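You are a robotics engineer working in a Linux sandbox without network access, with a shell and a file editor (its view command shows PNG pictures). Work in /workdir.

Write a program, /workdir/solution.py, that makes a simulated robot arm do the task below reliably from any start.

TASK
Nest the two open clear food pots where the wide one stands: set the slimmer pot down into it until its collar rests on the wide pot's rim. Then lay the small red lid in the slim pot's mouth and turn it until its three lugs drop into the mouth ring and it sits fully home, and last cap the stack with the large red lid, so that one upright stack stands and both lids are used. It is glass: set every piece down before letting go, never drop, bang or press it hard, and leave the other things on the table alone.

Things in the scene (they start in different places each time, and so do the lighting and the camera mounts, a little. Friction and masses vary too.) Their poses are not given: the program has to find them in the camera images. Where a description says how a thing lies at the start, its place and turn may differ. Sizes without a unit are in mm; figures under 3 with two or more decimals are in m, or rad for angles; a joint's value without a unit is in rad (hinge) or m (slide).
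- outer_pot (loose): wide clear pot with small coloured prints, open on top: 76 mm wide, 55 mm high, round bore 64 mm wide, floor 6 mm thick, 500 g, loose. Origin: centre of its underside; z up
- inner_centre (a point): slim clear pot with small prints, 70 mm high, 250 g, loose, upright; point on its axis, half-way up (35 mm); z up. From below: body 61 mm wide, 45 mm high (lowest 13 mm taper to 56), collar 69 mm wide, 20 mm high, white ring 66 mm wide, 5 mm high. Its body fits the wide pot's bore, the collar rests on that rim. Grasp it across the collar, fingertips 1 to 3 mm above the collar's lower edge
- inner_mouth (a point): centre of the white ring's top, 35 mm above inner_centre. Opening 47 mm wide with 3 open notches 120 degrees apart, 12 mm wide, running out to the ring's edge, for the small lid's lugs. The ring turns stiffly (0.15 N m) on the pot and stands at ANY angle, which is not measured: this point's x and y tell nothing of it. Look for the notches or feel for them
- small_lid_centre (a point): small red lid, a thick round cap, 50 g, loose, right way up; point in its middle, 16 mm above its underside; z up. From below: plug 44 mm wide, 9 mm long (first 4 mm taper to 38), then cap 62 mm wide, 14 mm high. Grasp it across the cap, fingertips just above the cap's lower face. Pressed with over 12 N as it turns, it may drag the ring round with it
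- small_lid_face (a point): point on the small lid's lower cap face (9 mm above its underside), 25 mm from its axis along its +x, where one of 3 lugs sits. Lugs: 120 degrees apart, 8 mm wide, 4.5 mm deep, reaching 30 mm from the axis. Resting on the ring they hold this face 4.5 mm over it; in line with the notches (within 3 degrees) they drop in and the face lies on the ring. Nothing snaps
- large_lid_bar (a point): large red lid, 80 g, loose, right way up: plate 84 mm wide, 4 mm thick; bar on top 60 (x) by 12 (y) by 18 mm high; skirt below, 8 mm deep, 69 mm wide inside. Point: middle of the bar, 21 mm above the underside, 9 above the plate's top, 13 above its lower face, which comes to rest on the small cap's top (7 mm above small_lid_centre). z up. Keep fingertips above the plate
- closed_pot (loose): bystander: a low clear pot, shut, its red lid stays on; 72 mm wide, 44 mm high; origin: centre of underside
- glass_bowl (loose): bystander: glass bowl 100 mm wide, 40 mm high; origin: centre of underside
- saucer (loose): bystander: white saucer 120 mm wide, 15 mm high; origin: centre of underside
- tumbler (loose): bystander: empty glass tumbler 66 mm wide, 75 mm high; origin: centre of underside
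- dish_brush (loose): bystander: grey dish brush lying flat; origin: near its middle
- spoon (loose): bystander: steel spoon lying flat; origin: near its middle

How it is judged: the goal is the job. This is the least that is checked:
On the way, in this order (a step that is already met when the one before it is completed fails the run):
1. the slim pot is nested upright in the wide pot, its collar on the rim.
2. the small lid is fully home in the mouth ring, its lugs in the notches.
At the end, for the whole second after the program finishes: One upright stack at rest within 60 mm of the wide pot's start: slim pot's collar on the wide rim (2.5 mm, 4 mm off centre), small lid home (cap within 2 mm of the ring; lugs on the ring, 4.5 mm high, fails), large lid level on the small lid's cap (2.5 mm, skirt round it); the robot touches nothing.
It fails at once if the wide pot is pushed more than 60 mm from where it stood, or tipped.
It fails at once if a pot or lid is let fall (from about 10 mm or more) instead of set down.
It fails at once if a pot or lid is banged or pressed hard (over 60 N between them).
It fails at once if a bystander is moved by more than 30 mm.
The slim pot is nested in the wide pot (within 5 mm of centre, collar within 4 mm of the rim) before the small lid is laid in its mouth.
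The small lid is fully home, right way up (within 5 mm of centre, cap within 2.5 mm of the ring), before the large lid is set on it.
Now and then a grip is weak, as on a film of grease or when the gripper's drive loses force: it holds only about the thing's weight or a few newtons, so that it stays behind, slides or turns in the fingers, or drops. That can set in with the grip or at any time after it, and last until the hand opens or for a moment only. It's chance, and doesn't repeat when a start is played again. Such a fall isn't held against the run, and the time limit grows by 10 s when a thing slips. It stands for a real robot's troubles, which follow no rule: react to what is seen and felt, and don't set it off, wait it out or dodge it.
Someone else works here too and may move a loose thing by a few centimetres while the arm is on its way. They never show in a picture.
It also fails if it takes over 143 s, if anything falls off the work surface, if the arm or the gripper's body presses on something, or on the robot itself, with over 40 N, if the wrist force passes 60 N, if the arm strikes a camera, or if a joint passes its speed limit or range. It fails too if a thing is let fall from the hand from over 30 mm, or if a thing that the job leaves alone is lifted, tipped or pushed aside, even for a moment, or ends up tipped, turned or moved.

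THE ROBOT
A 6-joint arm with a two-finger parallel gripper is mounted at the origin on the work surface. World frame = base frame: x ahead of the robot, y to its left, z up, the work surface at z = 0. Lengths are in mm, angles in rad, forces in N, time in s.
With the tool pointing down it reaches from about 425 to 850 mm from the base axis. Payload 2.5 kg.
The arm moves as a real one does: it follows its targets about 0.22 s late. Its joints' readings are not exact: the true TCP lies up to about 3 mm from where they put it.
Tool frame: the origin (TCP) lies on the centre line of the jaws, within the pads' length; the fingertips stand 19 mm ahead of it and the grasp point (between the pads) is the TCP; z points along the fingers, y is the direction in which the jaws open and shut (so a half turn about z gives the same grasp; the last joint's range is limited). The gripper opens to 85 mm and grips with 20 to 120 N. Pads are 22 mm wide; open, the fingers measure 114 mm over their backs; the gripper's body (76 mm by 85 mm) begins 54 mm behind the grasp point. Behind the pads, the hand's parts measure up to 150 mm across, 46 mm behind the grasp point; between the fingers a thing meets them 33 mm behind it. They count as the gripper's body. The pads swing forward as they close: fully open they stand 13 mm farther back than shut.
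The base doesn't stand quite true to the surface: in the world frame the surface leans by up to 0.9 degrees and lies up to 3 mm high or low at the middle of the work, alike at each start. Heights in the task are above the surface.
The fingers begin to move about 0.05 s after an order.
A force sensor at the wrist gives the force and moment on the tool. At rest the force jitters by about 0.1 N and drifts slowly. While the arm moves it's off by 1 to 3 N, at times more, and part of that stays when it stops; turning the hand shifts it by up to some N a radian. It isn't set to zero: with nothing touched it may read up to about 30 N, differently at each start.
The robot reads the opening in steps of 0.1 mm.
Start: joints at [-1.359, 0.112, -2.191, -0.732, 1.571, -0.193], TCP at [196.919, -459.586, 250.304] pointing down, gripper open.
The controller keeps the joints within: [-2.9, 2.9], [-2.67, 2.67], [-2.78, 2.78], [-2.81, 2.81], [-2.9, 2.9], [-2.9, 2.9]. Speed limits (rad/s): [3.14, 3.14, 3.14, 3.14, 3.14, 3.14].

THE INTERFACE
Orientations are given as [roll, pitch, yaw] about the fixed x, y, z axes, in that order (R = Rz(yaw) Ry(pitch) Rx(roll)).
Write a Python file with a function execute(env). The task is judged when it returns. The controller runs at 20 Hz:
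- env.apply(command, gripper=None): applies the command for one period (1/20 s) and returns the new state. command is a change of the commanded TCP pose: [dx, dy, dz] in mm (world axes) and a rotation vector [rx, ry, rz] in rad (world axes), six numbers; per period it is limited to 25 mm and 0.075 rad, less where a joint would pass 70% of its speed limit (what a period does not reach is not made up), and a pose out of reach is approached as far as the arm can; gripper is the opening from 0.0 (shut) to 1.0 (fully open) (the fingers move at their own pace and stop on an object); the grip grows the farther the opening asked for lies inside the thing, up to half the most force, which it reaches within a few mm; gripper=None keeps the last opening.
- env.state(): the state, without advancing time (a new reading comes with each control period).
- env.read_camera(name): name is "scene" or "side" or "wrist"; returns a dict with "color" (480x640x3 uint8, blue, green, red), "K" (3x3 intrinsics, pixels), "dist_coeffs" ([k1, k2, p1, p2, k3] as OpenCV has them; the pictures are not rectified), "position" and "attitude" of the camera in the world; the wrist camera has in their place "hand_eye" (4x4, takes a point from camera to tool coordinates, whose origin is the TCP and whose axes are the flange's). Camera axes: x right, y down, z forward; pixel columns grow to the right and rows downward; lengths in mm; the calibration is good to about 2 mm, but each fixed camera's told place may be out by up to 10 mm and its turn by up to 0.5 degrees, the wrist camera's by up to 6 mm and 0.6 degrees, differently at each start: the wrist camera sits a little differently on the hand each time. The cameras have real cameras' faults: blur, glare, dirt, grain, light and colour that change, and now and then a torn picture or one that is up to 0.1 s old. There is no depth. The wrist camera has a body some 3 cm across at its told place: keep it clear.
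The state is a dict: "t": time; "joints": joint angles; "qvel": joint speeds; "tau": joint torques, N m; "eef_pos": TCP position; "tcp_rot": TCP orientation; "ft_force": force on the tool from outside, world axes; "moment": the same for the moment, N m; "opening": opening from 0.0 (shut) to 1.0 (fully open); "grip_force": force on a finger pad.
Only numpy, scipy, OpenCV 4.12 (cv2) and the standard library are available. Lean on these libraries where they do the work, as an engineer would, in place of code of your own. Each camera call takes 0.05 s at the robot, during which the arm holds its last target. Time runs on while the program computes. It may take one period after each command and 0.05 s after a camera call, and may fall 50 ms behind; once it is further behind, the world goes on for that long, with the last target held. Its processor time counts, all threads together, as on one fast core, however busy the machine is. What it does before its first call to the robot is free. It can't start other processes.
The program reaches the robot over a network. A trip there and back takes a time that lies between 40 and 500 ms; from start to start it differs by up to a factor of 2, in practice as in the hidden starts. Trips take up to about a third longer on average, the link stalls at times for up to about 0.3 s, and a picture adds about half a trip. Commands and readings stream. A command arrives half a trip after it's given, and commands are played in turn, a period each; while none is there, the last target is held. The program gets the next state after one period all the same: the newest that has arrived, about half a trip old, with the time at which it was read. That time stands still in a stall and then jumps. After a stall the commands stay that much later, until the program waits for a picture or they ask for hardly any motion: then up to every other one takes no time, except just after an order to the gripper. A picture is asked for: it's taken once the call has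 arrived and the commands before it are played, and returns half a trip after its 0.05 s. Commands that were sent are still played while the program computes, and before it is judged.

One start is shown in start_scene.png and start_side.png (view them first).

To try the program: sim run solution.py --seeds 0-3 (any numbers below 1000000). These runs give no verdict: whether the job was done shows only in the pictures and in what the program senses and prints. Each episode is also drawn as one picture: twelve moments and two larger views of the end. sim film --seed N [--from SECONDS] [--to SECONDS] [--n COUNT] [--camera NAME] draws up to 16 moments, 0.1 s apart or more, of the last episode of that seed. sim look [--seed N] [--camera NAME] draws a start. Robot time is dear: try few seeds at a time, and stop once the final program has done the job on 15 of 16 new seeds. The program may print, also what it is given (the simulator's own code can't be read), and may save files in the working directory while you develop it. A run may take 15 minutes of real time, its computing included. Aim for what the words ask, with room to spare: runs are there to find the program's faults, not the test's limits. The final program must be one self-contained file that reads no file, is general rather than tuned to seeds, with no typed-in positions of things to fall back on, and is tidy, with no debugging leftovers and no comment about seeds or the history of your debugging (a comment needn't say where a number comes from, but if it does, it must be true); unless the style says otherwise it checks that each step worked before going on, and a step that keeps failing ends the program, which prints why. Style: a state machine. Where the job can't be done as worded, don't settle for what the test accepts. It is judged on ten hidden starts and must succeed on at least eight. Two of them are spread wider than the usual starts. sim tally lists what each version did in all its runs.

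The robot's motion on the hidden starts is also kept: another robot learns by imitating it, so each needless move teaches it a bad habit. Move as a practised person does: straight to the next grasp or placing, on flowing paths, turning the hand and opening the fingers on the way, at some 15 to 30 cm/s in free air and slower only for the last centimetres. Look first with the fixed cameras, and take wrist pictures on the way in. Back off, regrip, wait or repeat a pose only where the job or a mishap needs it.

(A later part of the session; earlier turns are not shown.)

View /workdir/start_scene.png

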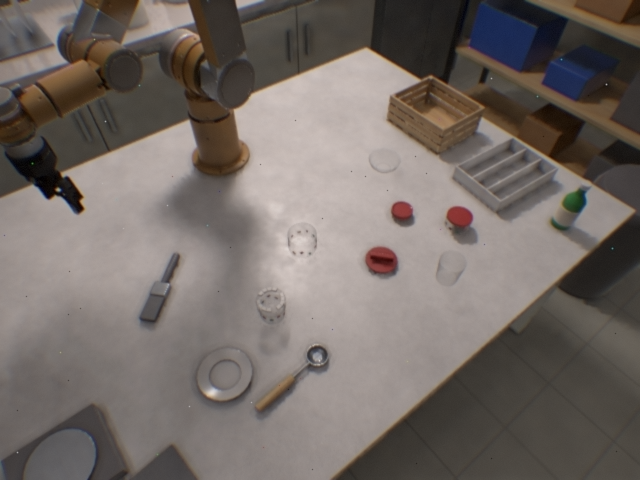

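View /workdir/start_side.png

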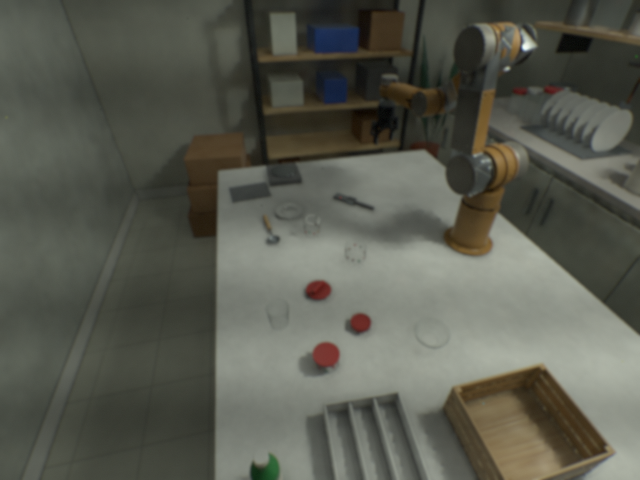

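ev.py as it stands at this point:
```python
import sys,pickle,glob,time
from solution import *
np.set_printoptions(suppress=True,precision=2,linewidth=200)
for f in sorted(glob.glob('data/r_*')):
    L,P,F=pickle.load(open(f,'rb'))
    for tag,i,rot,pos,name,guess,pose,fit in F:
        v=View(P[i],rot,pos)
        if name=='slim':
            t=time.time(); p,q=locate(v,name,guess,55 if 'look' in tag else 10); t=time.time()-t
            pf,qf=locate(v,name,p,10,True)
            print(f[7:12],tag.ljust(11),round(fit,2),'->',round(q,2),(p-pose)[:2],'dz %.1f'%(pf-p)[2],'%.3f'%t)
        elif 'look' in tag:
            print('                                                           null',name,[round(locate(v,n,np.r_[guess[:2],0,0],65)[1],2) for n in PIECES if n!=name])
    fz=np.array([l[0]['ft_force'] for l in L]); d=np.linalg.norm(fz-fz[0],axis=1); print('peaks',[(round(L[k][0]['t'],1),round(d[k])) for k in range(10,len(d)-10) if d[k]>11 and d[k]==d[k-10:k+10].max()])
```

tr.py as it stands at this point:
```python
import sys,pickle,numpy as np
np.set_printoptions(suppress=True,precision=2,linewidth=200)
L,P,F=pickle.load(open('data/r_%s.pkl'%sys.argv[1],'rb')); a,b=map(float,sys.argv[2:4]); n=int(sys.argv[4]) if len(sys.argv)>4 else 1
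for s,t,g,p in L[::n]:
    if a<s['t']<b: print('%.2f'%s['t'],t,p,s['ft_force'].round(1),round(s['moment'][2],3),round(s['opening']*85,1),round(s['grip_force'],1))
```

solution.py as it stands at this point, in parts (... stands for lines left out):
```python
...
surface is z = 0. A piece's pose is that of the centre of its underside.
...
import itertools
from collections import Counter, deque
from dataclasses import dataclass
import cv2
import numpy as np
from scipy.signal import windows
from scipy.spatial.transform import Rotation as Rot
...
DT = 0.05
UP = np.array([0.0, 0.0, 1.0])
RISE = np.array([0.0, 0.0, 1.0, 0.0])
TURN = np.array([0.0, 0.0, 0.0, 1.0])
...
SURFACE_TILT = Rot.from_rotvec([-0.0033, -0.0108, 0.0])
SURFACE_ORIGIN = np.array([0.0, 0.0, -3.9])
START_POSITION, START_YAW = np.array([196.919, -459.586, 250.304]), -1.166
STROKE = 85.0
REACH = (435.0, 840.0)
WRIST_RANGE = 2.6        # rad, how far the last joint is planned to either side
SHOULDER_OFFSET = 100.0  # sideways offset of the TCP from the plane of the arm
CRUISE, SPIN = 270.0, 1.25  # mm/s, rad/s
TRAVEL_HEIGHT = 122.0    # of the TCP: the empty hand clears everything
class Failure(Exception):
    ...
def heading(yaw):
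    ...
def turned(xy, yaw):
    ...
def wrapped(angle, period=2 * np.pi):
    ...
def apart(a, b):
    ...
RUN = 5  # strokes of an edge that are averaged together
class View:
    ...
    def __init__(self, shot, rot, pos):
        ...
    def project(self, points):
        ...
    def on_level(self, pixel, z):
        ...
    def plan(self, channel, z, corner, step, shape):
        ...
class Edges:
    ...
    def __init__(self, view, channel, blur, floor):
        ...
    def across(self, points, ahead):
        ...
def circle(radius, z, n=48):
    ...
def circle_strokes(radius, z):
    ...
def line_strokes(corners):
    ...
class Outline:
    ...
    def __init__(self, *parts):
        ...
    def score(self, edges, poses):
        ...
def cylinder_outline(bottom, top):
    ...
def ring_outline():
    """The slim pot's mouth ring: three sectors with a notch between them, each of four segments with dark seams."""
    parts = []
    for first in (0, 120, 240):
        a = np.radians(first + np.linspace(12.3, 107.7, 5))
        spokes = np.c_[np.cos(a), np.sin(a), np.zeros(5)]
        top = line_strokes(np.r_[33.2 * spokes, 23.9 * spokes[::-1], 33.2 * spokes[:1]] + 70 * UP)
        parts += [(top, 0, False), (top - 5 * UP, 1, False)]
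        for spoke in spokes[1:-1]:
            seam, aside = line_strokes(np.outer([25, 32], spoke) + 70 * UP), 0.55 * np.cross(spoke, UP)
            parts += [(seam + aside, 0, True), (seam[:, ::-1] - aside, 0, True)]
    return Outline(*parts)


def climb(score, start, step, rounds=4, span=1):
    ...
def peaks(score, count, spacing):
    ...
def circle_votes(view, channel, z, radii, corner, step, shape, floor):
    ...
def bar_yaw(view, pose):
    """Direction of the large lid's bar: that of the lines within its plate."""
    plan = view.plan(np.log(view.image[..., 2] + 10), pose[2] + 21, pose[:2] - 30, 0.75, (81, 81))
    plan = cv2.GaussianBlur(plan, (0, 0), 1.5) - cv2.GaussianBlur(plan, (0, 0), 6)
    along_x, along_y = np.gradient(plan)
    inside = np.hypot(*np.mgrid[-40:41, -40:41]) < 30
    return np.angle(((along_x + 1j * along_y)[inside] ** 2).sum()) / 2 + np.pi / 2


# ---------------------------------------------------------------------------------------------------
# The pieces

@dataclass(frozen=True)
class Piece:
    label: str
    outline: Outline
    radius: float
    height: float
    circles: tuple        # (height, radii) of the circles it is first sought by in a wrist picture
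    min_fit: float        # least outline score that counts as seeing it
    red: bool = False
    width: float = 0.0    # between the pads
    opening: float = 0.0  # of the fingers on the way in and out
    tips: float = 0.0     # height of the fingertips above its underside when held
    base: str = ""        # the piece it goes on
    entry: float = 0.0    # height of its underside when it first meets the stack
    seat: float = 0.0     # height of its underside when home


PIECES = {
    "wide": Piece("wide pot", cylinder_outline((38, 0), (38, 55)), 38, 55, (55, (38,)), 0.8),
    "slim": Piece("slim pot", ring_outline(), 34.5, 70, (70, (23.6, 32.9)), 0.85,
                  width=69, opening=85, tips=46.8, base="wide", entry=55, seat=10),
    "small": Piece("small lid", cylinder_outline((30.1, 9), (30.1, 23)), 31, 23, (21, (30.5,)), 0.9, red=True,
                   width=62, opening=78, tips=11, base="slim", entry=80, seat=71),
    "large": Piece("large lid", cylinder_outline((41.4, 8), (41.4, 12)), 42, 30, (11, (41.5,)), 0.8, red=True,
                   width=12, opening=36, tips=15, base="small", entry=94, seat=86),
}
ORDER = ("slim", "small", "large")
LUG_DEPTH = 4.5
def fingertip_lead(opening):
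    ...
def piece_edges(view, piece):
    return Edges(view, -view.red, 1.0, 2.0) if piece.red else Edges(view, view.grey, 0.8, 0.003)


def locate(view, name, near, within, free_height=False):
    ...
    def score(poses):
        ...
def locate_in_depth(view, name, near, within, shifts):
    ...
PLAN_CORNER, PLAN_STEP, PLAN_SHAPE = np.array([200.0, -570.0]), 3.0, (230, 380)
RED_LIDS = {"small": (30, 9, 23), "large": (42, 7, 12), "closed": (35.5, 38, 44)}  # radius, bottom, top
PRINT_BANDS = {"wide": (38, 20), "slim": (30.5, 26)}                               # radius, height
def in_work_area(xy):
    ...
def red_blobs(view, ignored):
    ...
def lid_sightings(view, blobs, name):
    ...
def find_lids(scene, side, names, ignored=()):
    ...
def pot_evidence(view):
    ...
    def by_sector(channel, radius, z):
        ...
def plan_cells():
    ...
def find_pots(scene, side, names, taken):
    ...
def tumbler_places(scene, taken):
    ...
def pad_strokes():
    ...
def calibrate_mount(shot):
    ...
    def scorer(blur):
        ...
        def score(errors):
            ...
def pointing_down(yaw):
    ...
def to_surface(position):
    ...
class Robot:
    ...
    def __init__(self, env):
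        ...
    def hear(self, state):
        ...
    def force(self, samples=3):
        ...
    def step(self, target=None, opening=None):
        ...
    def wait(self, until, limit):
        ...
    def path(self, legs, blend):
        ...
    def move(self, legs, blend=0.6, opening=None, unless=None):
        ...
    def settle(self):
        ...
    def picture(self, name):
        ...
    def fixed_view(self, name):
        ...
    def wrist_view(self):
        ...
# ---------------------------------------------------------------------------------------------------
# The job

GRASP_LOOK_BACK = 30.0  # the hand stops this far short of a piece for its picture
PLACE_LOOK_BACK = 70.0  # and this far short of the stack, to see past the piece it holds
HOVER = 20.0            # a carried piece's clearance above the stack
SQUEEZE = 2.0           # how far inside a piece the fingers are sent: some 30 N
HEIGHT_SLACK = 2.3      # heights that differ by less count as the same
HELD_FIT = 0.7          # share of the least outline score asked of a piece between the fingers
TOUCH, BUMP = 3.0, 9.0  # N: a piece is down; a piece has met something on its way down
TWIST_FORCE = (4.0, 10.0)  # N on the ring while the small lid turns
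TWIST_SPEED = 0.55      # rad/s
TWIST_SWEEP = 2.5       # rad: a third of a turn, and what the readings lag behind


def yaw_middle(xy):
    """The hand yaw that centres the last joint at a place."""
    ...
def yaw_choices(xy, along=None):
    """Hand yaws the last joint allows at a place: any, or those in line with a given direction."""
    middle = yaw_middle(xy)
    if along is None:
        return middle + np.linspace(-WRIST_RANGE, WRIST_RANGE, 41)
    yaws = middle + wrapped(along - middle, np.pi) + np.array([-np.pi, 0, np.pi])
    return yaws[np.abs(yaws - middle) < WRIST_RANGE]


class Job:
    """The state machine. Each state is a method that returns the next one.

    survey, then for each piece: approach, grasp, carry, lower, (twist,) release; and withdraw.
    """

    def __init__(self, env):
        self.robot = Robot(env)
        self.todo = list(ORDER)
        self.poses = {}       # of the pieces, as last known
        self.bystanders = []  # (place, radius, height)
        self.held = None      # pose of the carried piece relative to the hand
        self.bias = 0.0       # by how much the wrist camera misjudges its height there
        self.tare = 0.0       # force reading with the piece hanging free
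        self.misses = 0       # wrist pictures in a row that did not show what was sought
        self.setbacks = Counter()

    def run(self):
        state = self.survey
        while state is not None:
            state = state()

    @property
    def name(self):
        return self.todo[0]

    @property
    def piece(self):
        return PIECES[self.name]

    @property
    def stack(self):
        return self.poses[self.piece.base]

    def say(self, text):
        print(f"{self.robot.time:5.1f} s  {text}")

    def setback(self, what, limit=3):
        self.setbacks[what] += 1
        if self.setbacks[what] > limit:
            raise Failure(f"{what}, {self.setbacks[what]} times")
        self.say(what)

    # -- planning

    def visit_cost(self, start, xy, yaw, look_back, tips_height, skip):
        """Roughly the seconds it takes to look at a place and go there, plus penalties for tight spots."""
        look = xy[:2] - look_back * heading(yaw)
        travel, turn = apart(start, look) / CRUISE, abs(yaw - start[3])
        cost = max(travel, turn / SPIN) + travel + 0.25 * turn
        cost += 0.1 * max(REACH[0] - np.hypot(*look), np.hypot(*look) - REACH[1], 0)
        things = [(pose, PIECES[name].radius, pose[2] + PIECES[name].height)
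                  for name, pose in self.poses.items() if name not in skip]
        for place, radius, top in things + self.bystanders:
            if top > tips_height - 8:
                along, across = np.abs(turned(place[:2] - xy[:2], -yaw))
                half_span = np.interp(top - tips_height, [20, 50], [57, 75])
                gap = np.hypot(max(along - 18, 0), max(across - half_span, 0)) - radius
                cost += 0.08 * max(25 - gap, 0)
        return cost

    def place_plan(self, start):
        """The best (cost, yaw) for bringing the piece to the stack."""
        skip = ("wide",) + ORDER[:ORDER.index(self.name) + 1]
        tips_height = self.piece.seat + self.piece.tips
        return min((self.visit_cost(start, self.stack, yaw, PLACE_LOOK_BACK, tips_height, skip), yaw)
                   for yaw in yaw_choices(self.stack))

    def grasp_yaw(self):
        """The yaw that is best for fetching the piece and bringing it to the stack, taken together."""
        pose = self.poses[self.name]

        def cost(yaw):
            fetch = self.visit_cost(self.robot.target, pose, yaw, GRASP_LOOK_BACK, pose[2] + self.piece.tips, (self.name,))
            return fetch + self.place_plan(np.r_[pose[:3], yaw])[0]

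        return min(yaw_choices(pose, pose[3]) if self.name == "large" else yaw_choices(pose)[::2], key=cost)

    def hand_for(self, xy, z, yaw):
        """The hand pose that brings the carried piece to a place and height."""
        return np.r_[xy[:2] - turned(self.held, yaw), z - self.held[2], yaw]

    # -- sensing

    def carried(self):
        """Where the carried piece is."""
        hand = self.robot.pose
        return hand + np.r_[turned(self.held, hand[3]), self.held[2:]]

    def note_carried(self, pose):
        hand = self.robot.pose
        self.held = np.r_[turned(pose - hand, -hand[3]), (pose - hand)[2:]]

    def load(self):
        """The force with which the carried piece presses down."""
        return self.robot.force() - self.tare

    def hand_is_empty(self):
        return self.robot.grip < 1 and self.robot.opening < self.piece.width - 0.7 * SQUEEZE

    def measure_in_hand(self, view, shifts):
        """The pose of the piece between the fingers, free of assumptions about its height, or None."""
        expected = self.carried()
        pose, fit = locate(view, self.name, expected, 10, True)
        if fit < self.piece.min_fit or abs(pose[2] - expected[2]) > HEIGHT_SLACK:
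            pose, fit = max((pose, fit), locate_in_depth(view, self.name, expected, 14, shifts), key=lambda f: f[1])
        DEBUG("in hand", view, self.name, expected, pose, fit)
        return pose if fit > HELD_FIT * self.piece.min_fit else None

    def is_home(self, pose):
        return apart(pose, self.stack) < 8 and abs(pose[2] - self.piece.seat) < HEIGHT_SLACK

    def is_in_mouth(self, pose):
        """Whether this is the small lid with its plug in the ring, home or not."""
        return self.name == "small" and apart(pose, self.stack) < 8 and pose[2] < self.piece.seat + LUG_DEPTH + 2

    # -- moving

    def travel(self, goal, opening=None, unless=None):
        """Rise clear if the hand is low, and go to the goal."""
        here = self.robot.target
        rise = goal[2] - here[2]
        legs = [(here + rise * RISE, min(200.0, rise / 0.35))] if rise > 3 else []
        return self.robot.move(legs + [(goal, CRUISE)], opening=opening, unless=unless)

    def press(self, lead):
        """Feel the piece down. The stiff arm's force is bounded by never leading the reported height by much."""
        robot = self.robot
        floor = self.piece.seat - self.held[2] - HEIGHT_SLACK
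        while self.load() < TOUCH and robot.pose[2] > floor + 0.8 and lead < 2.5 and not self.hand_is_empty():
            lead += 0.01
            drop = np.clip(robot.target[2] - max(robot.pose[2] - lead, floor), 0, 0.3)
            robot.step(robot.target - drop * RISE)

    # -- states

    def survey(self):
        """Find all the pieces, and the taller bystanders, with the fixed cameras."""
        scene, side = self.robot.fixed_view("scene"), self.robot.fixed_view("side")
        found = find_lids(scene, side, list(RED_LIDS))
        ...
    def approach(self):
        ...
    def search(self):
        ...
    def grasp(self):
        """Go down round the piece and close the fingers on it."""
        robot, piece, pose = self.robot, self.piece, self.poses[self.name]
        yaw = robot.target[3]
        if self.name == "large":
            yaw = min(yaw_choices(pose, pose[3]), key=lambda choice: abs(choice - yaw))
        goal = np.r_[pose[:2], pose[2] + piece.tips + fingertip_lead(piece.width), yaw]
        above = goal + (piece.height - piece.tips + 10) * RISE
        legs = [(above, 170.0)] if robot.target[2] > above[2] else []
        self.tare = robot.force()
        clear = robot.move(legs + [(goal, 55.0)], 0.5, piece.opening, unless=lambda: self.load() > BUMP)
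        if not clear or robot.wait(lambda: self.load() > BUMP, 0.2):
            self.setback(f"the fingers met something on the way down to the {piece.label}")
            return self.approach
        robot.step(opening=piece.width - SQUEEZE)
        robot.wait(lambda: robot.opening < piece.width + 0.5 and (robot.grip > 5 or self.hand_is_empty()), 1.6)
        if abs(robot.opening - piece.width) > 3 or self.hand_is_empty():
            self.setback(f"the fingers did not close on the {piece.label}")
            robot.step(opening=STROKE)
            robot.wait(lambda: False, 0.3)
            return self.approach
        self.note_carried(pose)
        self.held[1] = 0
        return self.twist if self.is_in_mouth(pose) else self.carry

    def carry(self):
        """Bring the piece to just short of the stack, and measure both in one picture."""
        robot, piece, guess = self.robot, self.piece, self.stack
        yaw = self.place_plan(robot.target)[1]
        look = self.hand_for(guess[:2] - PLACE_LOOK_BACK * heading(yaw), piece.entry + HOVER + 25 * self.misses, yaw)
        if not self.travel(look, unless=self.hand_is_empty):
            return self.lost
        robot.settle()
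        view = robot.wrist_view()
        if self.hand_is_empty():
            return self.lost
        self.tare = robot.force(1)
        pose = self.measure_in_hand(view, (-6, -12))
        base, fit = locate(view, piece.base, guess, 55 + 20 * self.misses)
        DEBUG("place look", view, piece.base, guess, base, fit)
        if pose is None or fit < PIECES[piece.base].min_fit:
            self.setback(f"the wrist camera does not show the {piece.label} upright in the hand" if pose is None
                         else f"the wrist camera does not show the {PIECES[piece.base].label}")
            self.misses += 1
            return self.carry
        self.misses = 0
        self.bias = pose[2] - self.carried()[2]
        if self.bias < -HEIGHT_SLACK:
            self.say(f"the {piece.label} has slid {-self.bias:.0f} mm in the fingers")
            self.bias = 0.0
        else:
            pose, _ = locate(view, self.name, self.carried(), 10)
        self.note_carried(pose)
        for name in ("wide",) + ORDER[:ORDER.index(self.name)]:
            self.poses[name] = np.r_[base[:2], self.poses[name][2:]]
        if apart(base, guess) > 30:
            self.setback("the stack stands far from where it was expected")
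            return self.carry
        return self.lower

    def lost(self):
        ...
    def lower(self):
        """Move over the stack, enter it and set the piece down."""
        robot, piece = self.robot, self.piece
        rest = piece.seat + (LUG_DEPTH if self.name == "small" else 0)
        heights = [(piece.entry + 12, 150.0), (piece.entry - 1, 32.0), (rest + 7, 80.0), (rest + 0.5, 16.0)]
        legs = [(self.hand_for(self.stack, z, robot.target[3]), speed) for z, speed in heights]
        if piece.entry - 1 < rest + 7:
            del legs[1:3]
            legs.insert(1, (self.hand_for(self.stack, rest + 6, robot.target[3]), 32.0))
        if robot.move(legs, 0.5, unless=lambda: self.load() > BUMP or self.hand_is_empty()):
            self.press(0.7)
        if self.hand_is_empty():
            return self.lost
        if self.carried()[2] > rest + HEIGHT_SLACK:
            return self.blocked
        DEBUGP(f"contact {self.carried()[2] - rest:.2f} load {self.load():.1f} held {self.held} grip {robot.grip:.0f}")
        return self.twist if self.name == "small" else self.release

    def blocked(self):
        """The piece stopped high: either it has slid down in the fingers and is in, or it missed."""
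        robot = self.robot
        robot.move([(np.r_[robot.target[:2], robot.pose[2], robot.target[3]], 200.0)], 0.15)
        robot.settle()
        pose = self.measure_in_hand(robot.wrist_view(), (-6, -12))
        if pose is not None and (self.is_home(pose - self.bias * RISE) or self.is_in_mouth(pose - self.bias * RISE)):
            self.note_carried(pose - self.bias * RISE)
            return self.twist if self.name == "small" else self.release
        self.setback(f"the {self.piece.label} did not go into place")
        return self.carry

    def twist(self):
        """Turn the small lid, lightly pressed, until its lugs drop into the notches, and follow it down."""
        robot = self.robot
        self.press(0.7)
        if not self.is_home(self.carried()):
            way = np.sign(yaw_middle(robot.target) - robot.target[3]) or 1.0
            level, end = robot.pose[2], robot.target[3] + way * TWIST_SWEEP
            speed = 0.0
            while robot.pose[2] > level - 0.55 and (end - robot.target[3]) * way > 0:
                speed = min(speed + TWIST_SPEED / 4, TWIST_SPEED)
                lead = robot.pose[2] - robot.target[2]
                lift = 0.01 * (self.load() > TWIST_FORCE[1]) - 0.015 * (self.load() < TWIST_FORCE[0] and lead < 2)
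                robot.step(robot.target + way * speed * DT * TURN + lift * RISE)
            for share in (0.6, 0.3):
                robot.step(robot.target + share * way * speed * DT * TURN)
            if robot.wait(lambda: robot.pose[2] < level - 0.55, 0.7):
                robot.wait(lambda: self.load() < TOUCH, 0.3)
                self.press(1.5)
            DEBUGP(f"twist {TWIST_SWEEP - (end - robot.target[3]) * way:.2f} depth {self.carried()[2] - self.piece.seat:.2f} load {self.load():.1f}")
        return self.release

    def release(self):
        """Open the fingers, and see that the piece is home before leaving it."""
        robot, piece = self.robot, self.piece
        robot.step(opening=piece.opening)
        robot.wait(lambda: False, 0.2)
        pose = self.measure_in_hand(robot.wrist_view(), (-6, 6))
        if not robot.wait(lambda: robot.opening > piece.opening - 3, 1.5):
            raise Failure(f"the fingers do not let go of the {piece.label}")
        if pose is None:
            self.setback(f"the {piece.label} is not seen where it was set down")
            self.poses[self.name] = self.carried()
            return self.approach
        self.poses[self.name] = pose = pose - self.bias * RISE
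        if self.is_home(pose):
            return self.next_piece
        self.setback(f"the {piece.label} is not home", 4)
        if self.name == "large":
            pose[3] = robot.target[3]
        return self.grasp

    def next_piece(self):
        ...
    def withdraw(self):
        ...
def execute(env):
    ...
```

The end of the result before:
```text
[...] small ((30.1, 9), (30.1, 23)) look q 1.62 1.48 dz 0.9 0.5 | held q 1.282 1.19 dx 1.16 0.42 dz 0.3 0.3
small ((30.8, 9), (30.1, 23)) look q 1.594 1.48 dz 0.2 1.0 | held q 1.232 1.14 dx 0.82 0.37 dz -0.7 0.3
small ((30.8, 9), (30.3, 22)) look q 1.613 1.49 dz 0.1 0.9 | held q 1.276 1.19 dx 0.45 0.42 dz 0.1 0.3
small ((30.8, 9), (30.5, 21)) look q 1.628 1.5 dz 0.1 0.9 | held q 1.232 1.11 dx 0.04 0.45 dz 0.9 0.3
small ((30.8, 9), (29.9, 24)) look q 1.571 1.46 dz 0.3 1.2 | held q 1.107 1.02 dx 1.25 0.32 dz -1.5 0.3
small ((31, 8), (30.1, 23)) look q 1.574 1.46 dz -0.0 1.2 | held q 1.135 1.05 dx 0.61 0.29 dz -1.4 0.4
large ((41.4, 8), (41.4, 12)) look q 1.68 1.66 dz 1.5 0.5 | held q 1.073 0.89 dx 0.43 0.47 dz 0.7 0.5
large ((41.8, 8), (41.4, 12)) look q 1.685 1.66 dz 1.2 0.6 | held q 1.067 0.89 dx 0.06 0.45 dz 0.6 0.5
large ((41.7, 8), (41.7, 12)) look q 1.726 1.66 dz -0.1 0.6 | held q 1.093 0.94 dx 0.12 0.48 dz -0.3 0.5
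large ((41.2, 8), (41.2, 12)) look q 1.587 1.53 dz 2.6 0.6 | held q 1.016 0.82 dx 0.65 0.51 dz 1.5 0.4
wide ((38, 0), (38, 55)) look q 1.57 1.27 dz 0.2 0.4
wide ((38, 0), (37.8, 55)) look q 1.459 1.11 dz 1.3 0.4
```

```bash
cd /workdir; python3 - <<'E'
s=open('solution.py').read()
def rep(a,b):
    global s
    assert s.count(a)==1,(s.count(a),a); s=s.replace(a,b)
rep("cylinder_outline((30.1, 9), (30.1, 23))","cylinder_outline((30.8, 9), (30.35, 21.7))")
rep("cylinder_outline((41.4, 8), (41.4, 12))","cylinder_outline((41.7, 8), (41.7, 12))")
rep("np.linspace(12.3, 107.7, 5)","np.linspace(13.2, 106.8, 5)")
rep("33.2 * spokes, 23.9 * spokes","33.2 * spokes, 24 * spokes")
rep("0.55 * np.cross","0.6 * np.cross")
rep("(23.6, 32.9)), 0.85,","(23.6, 32.9)), 0.58,")
rep('''    return Edges(view, -view.red, 1.0, 2.0) if piece.red else Edges(view, view.grey, 0.8, 0.003)
''','''    if piece.red:
        return Edges(view, -view.red, 1.0, 2.0)
    edges = Edges(view, view.grey, 0.8, 0.0015)
    lids = cv2.morphologyEx((view.redness > 0.15).astype(np.uint8), cv2.MORPH_OPEN, np.ones((17, 17)))
    edges.gradient[cv2.dilate(lids, np.ones((11, 11))) > 0] = 0
    return edges
''')
a=s.index("    def press(self, lead):"); b=s.index("    # -- states")
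s=s[:a]+'''    def press(self, rest):
        """Feel the piece down onto what should carry it at about the height rest.

        The arm is stiff and its readings come late, so the force is bounded by never leading them by much.
        """
        robot = self.robot
        aim, floor = rest - self.held[2] - SINK, self.piece.seat - self.held[2] - HEIGHT_SLACK
        for lead in np.arange(0.75, 2.0, 0.01):
            on_its_way = self.carried()[2] > rest + 1
            if self.load() > (BUMP if on_its_way else TOUCH) or robot.pose[2] < floor + 0.8 or self.hand_is_empty():
                return
            if on_its_way:
                self.tare += 0.2 * np.clip(self.load(), -1, 1)
            z = max(min(aim, robot.pose[2] - lead), robot.pose[2] - 2, floor)
            robot.step(robot.target - np.clip(robot.target[2] - z, 0, 0.4) * RISE)

'''+s[b:]
rep('''HEIGHT_SLACK = 2.3 ''','''FIRM_GRIP = 17.0        # N: a grip below this is weak
SINK = 0.4              # how far below its expected rest a piece is aimed
HEIGHT_SLACK = 2.3 ''')
rep("TWIST_FORCE = (4.0, 10.0)","TWIST_FORCE = (5.0, 10.0)")
a=s.index("        heights = [(piece.entry + 12"); b=s.index("        if self.hand_is_empty():\n            return self.lost\n        if self.carried()[2] > rest")
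s=s[:a]+'''        profile = [(piece.entry + 12, 150.0), (max(piece.entry - 1, rest + 5), 32.0), (rest + 5, 80.0), (rest - SINK, 14.0)]
        legs = [(self.hand_for(self.stack, z, robot.target[3]), speed) for z, speed in profile]
        if robot.move(legs, 0.5, unless=lambda: self.load() > BUMP or self.hand_is_empty()):
            self.press(rest)
'''+s[b:]
rep('''        self.press(0.7)
        if not self.is_home''','''        self.press(self.piece.seat + LUG_DEPTH)
        if not self.is_home''')
rep("                self.press(1.5)","                self.press(self.piece.seat)")
rep('''        robot.wait(lambda: robot.opening < piece.width + 0.5 and (robot.grip > 5 or self.hand_is_empty()), 1.6)
''','''        robot.wait(lambda: robot.opening < piece.width + 0.5, 1.6)
        robot.wait(lambda: robot.grip > FIRM_GRIP, 0.6)
''')
rep('''        self.note_carried(pose)
        self.held[1] = 0
''','''        if robot.grip < FIRM_GRIP and self.setbacks[weak := f"the grip on the {piece.label} is weak"] < 2:
            self.setback(weak)
            robot.step(opening=piece.opening)
            robot.wait(lambda: robot.opening > piece.width + 3, 1.5)
            return self.grasp
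        self.note_carried(pose)
        self.held[1] = 0
''')
rep('''    def measure_in_hand(self, view, shifts):
        """The pose of the piece between the fingers, free of assumptions about its height, or None."""
        expected = self.carried()
''','''    def measure_in_hand(self, view, expected, shifts):
        """The pose of the piece between the fingers, or None. It is also sought at the shifts from its expected height."""
''')
rep("self.measure_in_hand(view, (-6, -12))","self.measure_in_hand(view, self.carried(), (-6, -12))")
rep("self.measure_in_hand(robot.wrist_view(), (-6, -12))","self.measure_in_hand(robot.wrist_view(), self.carried(), (-6, -12))")
rep("        pose = self.measure_in_hand(robot.wrist_view(), (-6, 6))","        expected = np.r_[self.carried()[:2], piece.seat, 0]\n        pose = self.measure_in_hand(robot.wrist_view(), expected, (4, 9))")
rep("if fit < self.piece.min_fit or abs(pose[2] - expected[2]) > HEIGHT_SLACK:","if fit < 1.2 * self.piece.min_fit or abs(pose[2] - expected[2]) > HEIGHT_SLACK:")
rep("HELD_FIT = 0.7 ","HELD_FIT = 0.85")
open('solution.py','w').write(s)
E
python3 ev.py | grep -v peaks | sed 's/^ *//' | sort | cut -c1-70; python3 tr.py 36841 40 46 6 | cut -c1-8,95-; cat solution.py tail.txt > dev.py; time sim run dev.py --seeds 7-14 > out.txt; cat out.txt
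```

```text
36841 grasp look  0.85 -> 0.76 [-0.2 -0.3] dz 3.4 0.073
36841 grasp look  1.07 -> 0.97 [0.2 0. ] dz -1.6 0.079
36841 in hand     1.3 -> 1.08 [0.2 0.1] dz 0.0 0.061
36841 in hand     1.36 -> 1.08 [ 0.7 -0. ] dz 1.0 0.041
36841 place look  0.85 -> 0.81 [-0.55 -0.65] dz 3.6 0.048
36841 place look  0.94 -> 0.92 [0.25 0.3 ] dz 2.2 0.047
39070 grasp look  1.14 -> 1.05 [0.  0.1] dz -1.6 0.063
39070 held        1.3 -> 1.03 [-0.1 -0. ] dz -0.2 0.034
39070 place look  1.17 -> 1.06 [-0.3 -0.3] dz 0.8 0.061
39070 released    1.15 -> 1.06 [0.2 0.1] dz 0.6 0.037
42548 grasp look  1.31 -> 1.26 [0.1 0. ] dz -0.8 0.044
42548 in hand     0.94 -> 0.8 [-0. -1.] dz 0.8 0.038
42548 in hand     1.16 -> 1.02 [ 0.15 -0.8 ] dz 1.0 0.044
42548 place look  1.61 -> 1.42 [0. 0.] dz -0.6 0.048
49983 grasp look  1.0 -> 0.86 [-0.2  0.1] dz 0.0 0.045
49983 in hand     1.2 -> 0.98 [0.1 0.8] dz 0.4 0.035
49983 in hand     1.27 -> 0.98 [-0.1  0. ] dz -0.4 0.043
49983 place look  1.13 -> 1.03 [-0.45  0.1 ] dz 0.4 0.050
52355 grasp look  1.24 -> 1.19 [-0.1 -0.1] dz 0.2 0.049
52355 held        1.03 -> 0.98 [-0.1  0. ] dz 0.0 0.042
52355 place look  1.59 -> 1.39 [0. 0.] dz -1.0 0.043
52355 released    1.08 -> 1.05 [-0.1 -0.1] dz 0.8 0.040
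52866 grasp look  1.46 -> 1.2 [-0.1  0. ] dz -0.8 0.063
52866 in hand     1.29 -> 1.11 [ 0.1 -0.1] dz -0.4 0.055
52866 in hand     1.32 -> 1.26 [0.15 0.1 ] dz 0.0 0.056
52866 place look  1.35 -> 1.19 [-0.1  0. ] dz -0.4 0.049
null large [0.46, 0.09, 0.34]
null large [0.47, 0.11, 0.38]
null large [0.57, 0.09, 0.37]
null large [0.59, 0.17, 0.36]
null large [0.65, 0.13, 0.31]
null large [0.76, 0.13, 0.34]
null small [0.01, 0.04, 0.6]
null small [0.09, 0.01, 0.74]
null small [0.15, 0.06, 0.67]
null small [0.37, 0.08, 0.63]
null small [0.4, 0.07, 0.68]
null small [0.4, 0.09, 0.65]
null small [0.63, 0.24, 0.32]
null small [0.66, 0.22, 0.31]
null small [0.68, 0.22, 0.31]
null small [0.68, 0.26, 0.29]
null small [0.69, 0.41, 0.35]
null small [0.74, 0.22, 0.34]
null wide [0.41, 0.14, 0.13]
null wide [0.43, 0.2, 0.14]
null wide [0.47, 0.01, 0.07]
null wide [0.47, 0.12, 0.1]
null wide [0.49, 0.13, 0.15]
null wide [0.52, 0.13, 0.13]
40.22 [4 0.0
40.48 [4 0.0
40.75 [4 0.0
41.12 [4 0.0
41.42 [4 0.0
41.71 [4 0.0
42.03 [4 0.0
42.33 [4 39.8
42.58 [4 12.8
42.92 [4 9.3
43.18 [49.1
43.47 [4 9.1
43.82 [4 9.1
44.12 [4 9.1
44.37 [4 9.1
44.72 [49.1
45.77 [49.1
seed 7: ran (38.48 s, 0.47 s of it while the program computed)
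  peaks (forces smoothed over 0.04 s; joint_speed as a share of its limit): {'wrist_N': 10.37, 'joint_speed': 0.35}
  printed:
            grasp look slim [695.  57.   0.   0.] [ 7.6  -6.95  0.  ] 1.24
            in hand slim [570.46  60.73  75.06  -0.04] [-1.15 -0.65  0.  ] 1.15
            place look wide [506.  33.   0.   0.] [ 5.5  -4.65  0.  ] 1.69
     12.6 s      contact 0.02 load 3.0 held [  1.53   0.14 -58.87   4.78] grip 26
            in hand slim [512.01  28.33  10.     0.  ] [0.35 0.1  0.  ] 1.25
     13.3 s  the slim pot is home
            grasp look small [ 498.52 -174.24    0.      0.  ] [ 8.4  -7.75  0.  ] 1.56
            in hand small [576.72  55.43  99.99  -0.13] [-0.9 -0.6  1.2] 1.26
            place look slim [512.36  28.43  10.     2.05] [1.1  0.55 0.  ] 1.03
     25.5 s      contact -4.50 load 3.2 held [  0.51   0.33 -25.21   2.74] grip 28
            in hand small [514.01  28.96  71.     0.  ] [-0.45 -0.2   1.2 ] 1.28
     26.2 s  the small lid is home
            grasp look large [452.03 194.     0.     1.02] [ 6.75 -6.75  0.  ] 1.69
            in hand large [522.26  98.42 113.97   1.44] [ 0.05 -1.4   0.8 ] 1.12
            place look small [513.56  28.76  71.     0.  ] [ 1.45 -0.2   0.  ] 1.65
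     35.4 s      contact 0.07 load 3.1 held [  1.37   0.3  -34.42   1.7 ] grip 40
            in hand large [515.36  28.57  86.     0.  ] [0.2  0.05 0.2 ] 1.15
     36.2 s  the large lid is home
     36.9 s  the stack is complete
    key 27720 mount fit 1.95
seed 8: ran (40.14 s, 0.33 s of it while the program computed)
  peaks (forces smoothed over 0.04 s; joint_speed as a share of its limit): {'wrist_N': 19.96, 'joint_speed': 0.49}; upsets: ['inner_pot was moved 16 mm at 3.3 s']
  printed:
            grasp look slim [530. -90.   0.   0.] [-4.7  17.65  0.  ] 1.13
            in hand slim [443.04 -42.81  75.     1.96] [-0.1   0.75 -0.2 ] 1.1
            place look wide [464.  24.   0.   0.] [-16.6    9.25   0.  ] 1.84
     11.7 s      contact -0.00 load 4.1 held [  0.6    0.26 -59.02   0.7 ] grip 36
            in hand slim [447.85  33.21  10.     0.  ] [-0.2 -0.3 -0.4] 1.22
     12.4 s  the slim pot is home
            grasp look small [635.11 -55.92   0.     0.  ] [-13.15   4.85   0.  ] 1.6
            in hand small [472.43 -32.79 100.29   0.61] [-0.75  1.45  0.6 ] 1.36
            place look slim [447.65  32.91  10.     1.96] [-1.45 -1.2   0.  ] 1.23
     22.4 s      contact -0.43 load 3.5 held [  1.25   0.3  -25.22  -1.93] grip 28
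     26.1 s      twist 0.62 depth 1.79 load 9.4
            in hand small [448.33  32.26  71.     0.  ] [-0.05  1.25  1.  ] 1.29
     26.9 s  the small lid is home
            grasp look large [551.55 182.7    0.     0.16] [-14.9  10.    0. ] 1.69
            in hand large [431.14 101.41 114.53  -1.32] [-0.1   0.35 -0.8 ] 1.2
            place look small [448.28  33.51  71.     0.  ] [ 0.45 -1.4   0.  ] 1.7
     37.0 s      contact 0.05 load 3.9 held [ -0.48  -0.06 -34.52   1.32] grip 40
            in hand large [449.07  32.1   86.     0.  ] [ 0.25  0.3  -1.  ] 1.17
     37.8 s  the large lid is home
     38.5 s  the stack is complete
    key 70152 mount fit 2.04
seed 9: ran (41.45 s, 0.61 s of it while the program computed)
  peaks (forces smoothed over 0.04 s; joint_speed as a share of its limit): {'wrist_N': 9.48, 'joint_speed': 0.48}; upsets: ['inner_pot was moved 22 mm at 4.1 s']
  printed:
            grasp look slim [596. 135.   0.   0.] [-15.75 -14.9    0.  ] 1.15
            in hand slim [559.37  16.74  74.97   1.73] [ 0.05  0.   -0.4 ] 1.15
            place look wide [578. -51.   0.   0.] [  7.6 -10.    0. ] 1.17
     12.9 s      contact 0.07 load 3.0 held [  0.03  -0.01 -59.03   3.03] grip 35
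            in hand slim [586.09 -61.05  10.     0.  ] [-0.1   0.75 -1.  ] 1.25
     13.7 s  the slim pot is home
            grasp look small [ 471.43 -177.99    0.      0.  ] [ 6.1 -7.5  0. ] 1.66
            in hand small [521.51 -33.06  99.99   0.68] [-0.65  0.4   0.4 ] 1.27
            place look slim [585.99 -60.3   10.     1.73] [1.15 0.4  0.  ] 1.12
     23.3 s      contact 0.11 load 3.2 held [ -1.27   0.09 -25.     0.4 ] grip 29
     27.2 s      twist 1.25 depth 0.12 load 3.6
            in hand small [587.75 -61.47  71.     0.  ] [0.2  0.45 0.6 ] 1.38
     28.0 s  the small lid is home
            grasp look large [677.93  76.69   0.     2.87] [ 8.15 -5.9   0.  ] 1.71
            in hand large [545.84  -5.1  114.03   2.22] [-0.7  0.9 -0.6] 1.07
            place look small [587.95 -61.02  71.     0.  ] [ 0.45 -1.65  0.  ] 1.41
     38.3 s      contact 0.12 load 3.4 held [ -1.29  -0.08 -34.51   0.92] grip 40
            in hand large [588.82 -62.76  86.     0.  ] [-0.1  0.5 -0.8] 1.03
     39.0 s  the large lid is home
     39.8 s  the stack is complete
    key 39527 mount fit 2.01
seed 10: ran (40.61 s, 0.43 s of it while the program computed)
  peaks (forces smoothed over 0.04 s; joint_speed as a share of its limit): {'wrist_N': 7.9, 'joint_speed': 0.27}
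  printed:
            grasp look slim [ 416. -165.    0.    0.] [-2.25 -9.4   0.  ] 1.26
            in hand slim [545.49 -66.7   74.92   0.15] [-0.1  0.1 -0.2] 0.99
            place look wide [599. -21.   0.   0.] [  0.75 -10.7    0.  ] 1.87
     11.5 s      contact -0.02 load 3.5 held [  0.09   0.15 -59.04  -0.56] grip 26
            in hand slim [600.32 -31.82  10.     0.  ] [-0.5 -0.2 -0.6] 1.06
     12.1 s  the slim pot is home
            grasp look small [699.86   8.27   0.     0.  ] [-2.75 -9.45  0.  ] 1.69
            in hand small [546.01 -76.43 100.06   0.04] [0.1 0.4 0.6] 1.44
            place look slim [599.82 -32.02  10.     0.14] [-0.65 -0.3   0.  ] 1.45
     21.4 s      contact 0.02 load 3.2 held [ -0.29   0.28 -25.21  -0.69] grip 28
     26.8 s      twist 2.05 depth 0.09 load 3.1
            in hand small [600.35 -32.08  71.     0.  ] [-0.25 -0.2   0.2 ] 1.46
     27.5 s  the small lid is home
            grasp look large [531.67 168.1    0.     2.92] [-3.4 -9.2  0. ] 1.82
            in hand large [548.38  15.34 114.03   2.4 ] [-0.3   0.55 -0.8 ] 1.18
            place look small [600.1  -32.28  71.     0.  ] [ 0.9  -0.65  0.  ] 1.68
     37.6 s      contact 0.06 load 4.3 held [ -0.68   0.12 -34.41   0.74] grip 41
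            in hand large [601.56 -33.04  86.     0.  ] [-0.35  0.45 -1.2 ] 1.18
     38.2 s  the large lid is home
     39.0 s  the stack is complete
    key 37422 mount fit 1.94
seed 11: ran (43.53 s, 0.6 s of it while the program computed)
  peaks (forces smoothed over 0.04 s; joint_speed as a share of its limit): {'wrist_N': 13.61, 'joint_speed': 0.5}
  printed:
            grasp look slim [ 554. -117.    0.    0.] [11.55  7.3   0.  ] 1.0
            in hand slim [447.81 -31.04  75.01   2.65] [-0.5   0.35 -0.8 ] 0.83
            place look wide [449.  39.   0.   0.] [3.5  5.85 0.  ] 0.97
     12.9 s      contact -0.01 load 4.1 held [  0.72   0.42 -58.89  -0.99] grip 29
            in hand slim [452.71  44.82  10.     0.  ] [-0.15 -0.6  -1.  ] 1.09
     13.8 s  the slim pot is home
            grasp look small [413.29 181.44   0.     0.  ] [9.95 8.2  0.  ] 1.54
            in hand small [443.16 -25.04 100.17  -0.05] [-0.1   0.75  0.  ] 1.09
            place look slim [452.56  44.22  10.     0.55] [ 0.35 -1.2   0.  ] 1.1
     24.1 s      contact 0.08 load 3.5 held [  0.57   0.2  -25.1   -1.44] grip 28
     28.6 s      twist 1.41 depth 0.06 load 3.7
            in hand small [453.79  42.74  71.     0.  ] [0.45 0.   0.4 ] 1.43
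     29.5 s  the small lid is home
            grasp look large [ 437.36 -115.83    0.      1.58] [6.85 6.6  0.  ] 1.76
            in hand large [453.64 -27.33 113.97   1.56] [ 0.1   0.75 -0.2 ] 1.18
            place look small [454.24  42.74  71.     0.  ] [-0.85  0.1   0.  ] 1.62
     40.1 s      contact 0.10 load 3.4 held [  0.94  -0.09 -34.39  -1.56] grip 41
            in hand large [453.67  42.8   86.     0.  ] [ 0.15 -0.4  -0.6 ] 1.13
     41.0 s  the large lid is home
     41.7 s  the stack is complete
    key 28336 mount fit 1.92
seed 12: ran (39.51 s, 0.61 s of it while the program computed)
  peaks (forces smoothed over 0.04 s; joint_speed as a share of its limit): {'wrist_N': 9.77, 'joint_speed': 0.47}
  printed:
            grasp look slim [569. 264.   0.   0.] [-10.25  13.     0.  ] 1.39
            in hand slim [497.03 186.97  75.01   0.59] [ 0.  -0.5  0. ] 0.98
            place look wide [491. 117.   0.   0.] [-4.6 10.1  0. ] 1.45
     13.0 s      contact -0.11 load 4.2 held [  0.51   0.04 -59.11   2.25] grip 37
            in hand slim [486.99 127.2   10.     0.  ] [ 0.05  0.55 -0.6 ] 1.14
     13.8 s  the slim pot is home
            grasp look small [605.84  71.51   0.     0.  ] [-5.8   5.65  0.  ] 1.7
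            in hand small [517.95 190.4  100.43  -0.68] [ 0.05 -0.5   0.8 ] 1.46
            place look slim [487.04 127.75  10.     0.6 ] [0.1 0.3 0. ] 1.49
     22.9 s      contact -0.02 load 3.2 held [ -0.09   0.36 -25.26   2.02] grip 28
     25.1 s      twist 0.40 depth 0.02 load 3.7
            in hand small [487.25 128.24  71.     0.  ] [-0.15 -0.4   1.  ] 1.57
     25.9 s  the small lid is home
            grasp look large [ 582.22 -125.      0.      0.18] [-7.85  1.4   0.  ] 1.73
            in hand large [544.98 166.93 114.     0.6 ] [ 0.1  -0.45 -0.6 ] 1.21
            place look small [487.1  127.84  71.     0.  ] [-0.15  0.55  0.  ] 1.66
     36.2 s      contact 0.05 load 3.7 held [  0.56   0.37 -34.48   2.54] grip 41
            in hand large [487.18 128.43  86.     0.  ] [ 0.4   0.05 -0.6 ] 1.18
     37.1 s  the large lid is home
     37.9 s  the stack is complete
    key 40014 mount fit 1.78
seed 13: ran (45.04 s, 0.57 s of it while the program computed)
  peaks (forces smoothed over 0.04 s; joint_speed as a share of its limit): {'wrist_N': 10.4, 'joint_speed': 0.49}; upsets: ['inner_pot was moved 32 mm at 4.5 s']
  printed:
            grasp look slim [371. 258.   0.   0.] [-17.6  -24.55   0.  ] 1.12
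            in hand slim [478.24 179.14  74.96   2.08] [ 0.05  0.3  -0.4 ] 1.08
            place look wide [524. 126.   0.   0.] [ 0.65 -2.75  0.  ] 1.58
     14.3 s      contact 0.10 load 3.1 held [ -0.2    0.18 -59.13   0.85] grip 36
            in hand slim [524.99 123.29  10.     0.  ] [-0.2  0.7 -0.8] 1.11
     15.3 s  the slim pot is home
            grasp look small [ 469.07 -147.5     0.      0.  ] [ 1.4  -2.35  0.  ] 1.68
            in hand small [465.68  86.46 100.     1.07] [-0.25 -0.1   0.  ] 1.39
            place look slim [524.79 123.99  10.    -0.01] [0.35 1.1  0.  ] 1.45
     26.5 s      contact 0.06 load 3.2 held [ -0.71   0.05 -25.16  -0.57] grip 28
     30.1 s      twist 0.92 depth 0.09 load 3.3
            in hand small [525.41 125.78  71.     0.  ] [-0.15 -0.1   0.2 ] 1.37
     31.0 s  the small lid is home
            grasp look large [607.67  -1.11   0.     0.7 ] [ 2.45 -0.5   0.  ] 1.8
            in hand large [501.18  59.91 114.     1.22] [-0.05 -0.4  -0.8 ] 1.24
            place look small [525.26 125.68  71.     0.  ] [-0.6  1.   0. ] 1.7
     41.6 s      contact 0.11 load 3.2 held [ -0.38  -0.12 -34.41  -1.22] grip 40
            in hand large [525.05 126.69  86.     0.  ] [-0.1 -0.3 -1. ] 1.18
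     42.5 s  the large lid is home
     43.3 s  the stack is complete
    key 56530 mount fit 2.04
seed 14: ran (47.68 s, 0.58 s of it while the program computed)
  peaks (forces smoothed over 0.04 s; joint_speed as a share of its limit): {'wrist_N': 8.4, 'joint_speed': 0.38}
  printed:
            grasp look slim [ 428. -270.    0.    0.] [-1.4 -6.2  0. ] 1.28
            in hand slim [534.21 -59.17  74.99   1.49] [0.6 0.2 0.6] 1.13
            place look wide [593. -21.   0.   0.] [ 8.55 -6.3   0.  ] 2.0
     13.6 s      contact -0.07 load 3.1 held [ -0.1   -0.02 -59.04   0.91] grip 37
            in hand slim [602.06 -27.33  10.     0.  ] [-0.2 -0.2  0. ] 1.17
     14.6 s  the slim pot is home
            grasp look small [716.16 -16.89   0.     0.  ] [ 4.75 -8.65  0.  ] 1.7
            in hand small [577.67 -93.21 100.04   0.6 ] [0.2 0.4 0.6] 1.41
            place look slim [601.86 -27.53  10.     1.49] [-0.5  -0.35  0.  ] 1.39
     25.3 s      contact 0.17 load 3.6 held [ -0.26   0.   -25.11  -1.22] grip 28
     30.8 s      twist 1.88 depth 0.16 load 3.4
            in hand small [601.55 -27.57  71.     0.  ] [ 0.35 -0.05  0.4 ] 1.54
     31.8 s  the small lid is home
            grasp look large [561.01 257.55   0.     3.14] [ 7.55 -8.45  0.  ] 1.78
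            in hand large [556.44  25.59 114.23  -0.86] [-0.2  0.5 -0.8] 1.25
            place look small [601.9  -27.62  71.     0.  ] [ 0.65 -0.5   0.  ] 1.63
     43.9 s      contact 0.04 load 3.7 held [ -0.6    0.18 -34.5    0.86] grip 41
            in hand large [603.05 -28.21  86.     0.  ] [-0.3   0.35 -1.  ] 1.18
     45.0 s  the large lid is home
     45.8 s  the stack is complete
    key 51998 mount fit 1.91
seed 7 drawn, picture: /workdir/pics/film_35_7.png
seed 8 drawn, picture: /workdir/pics/film_35_8.png
seed 9 drawn, picture: /workdir/pics/film_35_9.png
seed 10 drawn, picture: /workdir/pics/film_35_10.png
seed 11 drawn, picture: /workdir/pics/film_35_11.png
seed 12 drawn, picture: /workdir/pics/film_35_12.png
seed 13 drawn, picture: /workdir/pics/film_35_13.png
seed 14 drawn, picture: /workdir/pics/film_35_14.png
8 run

real	2m20.880s
user	0m0.041s
sys	0m0.012s
```

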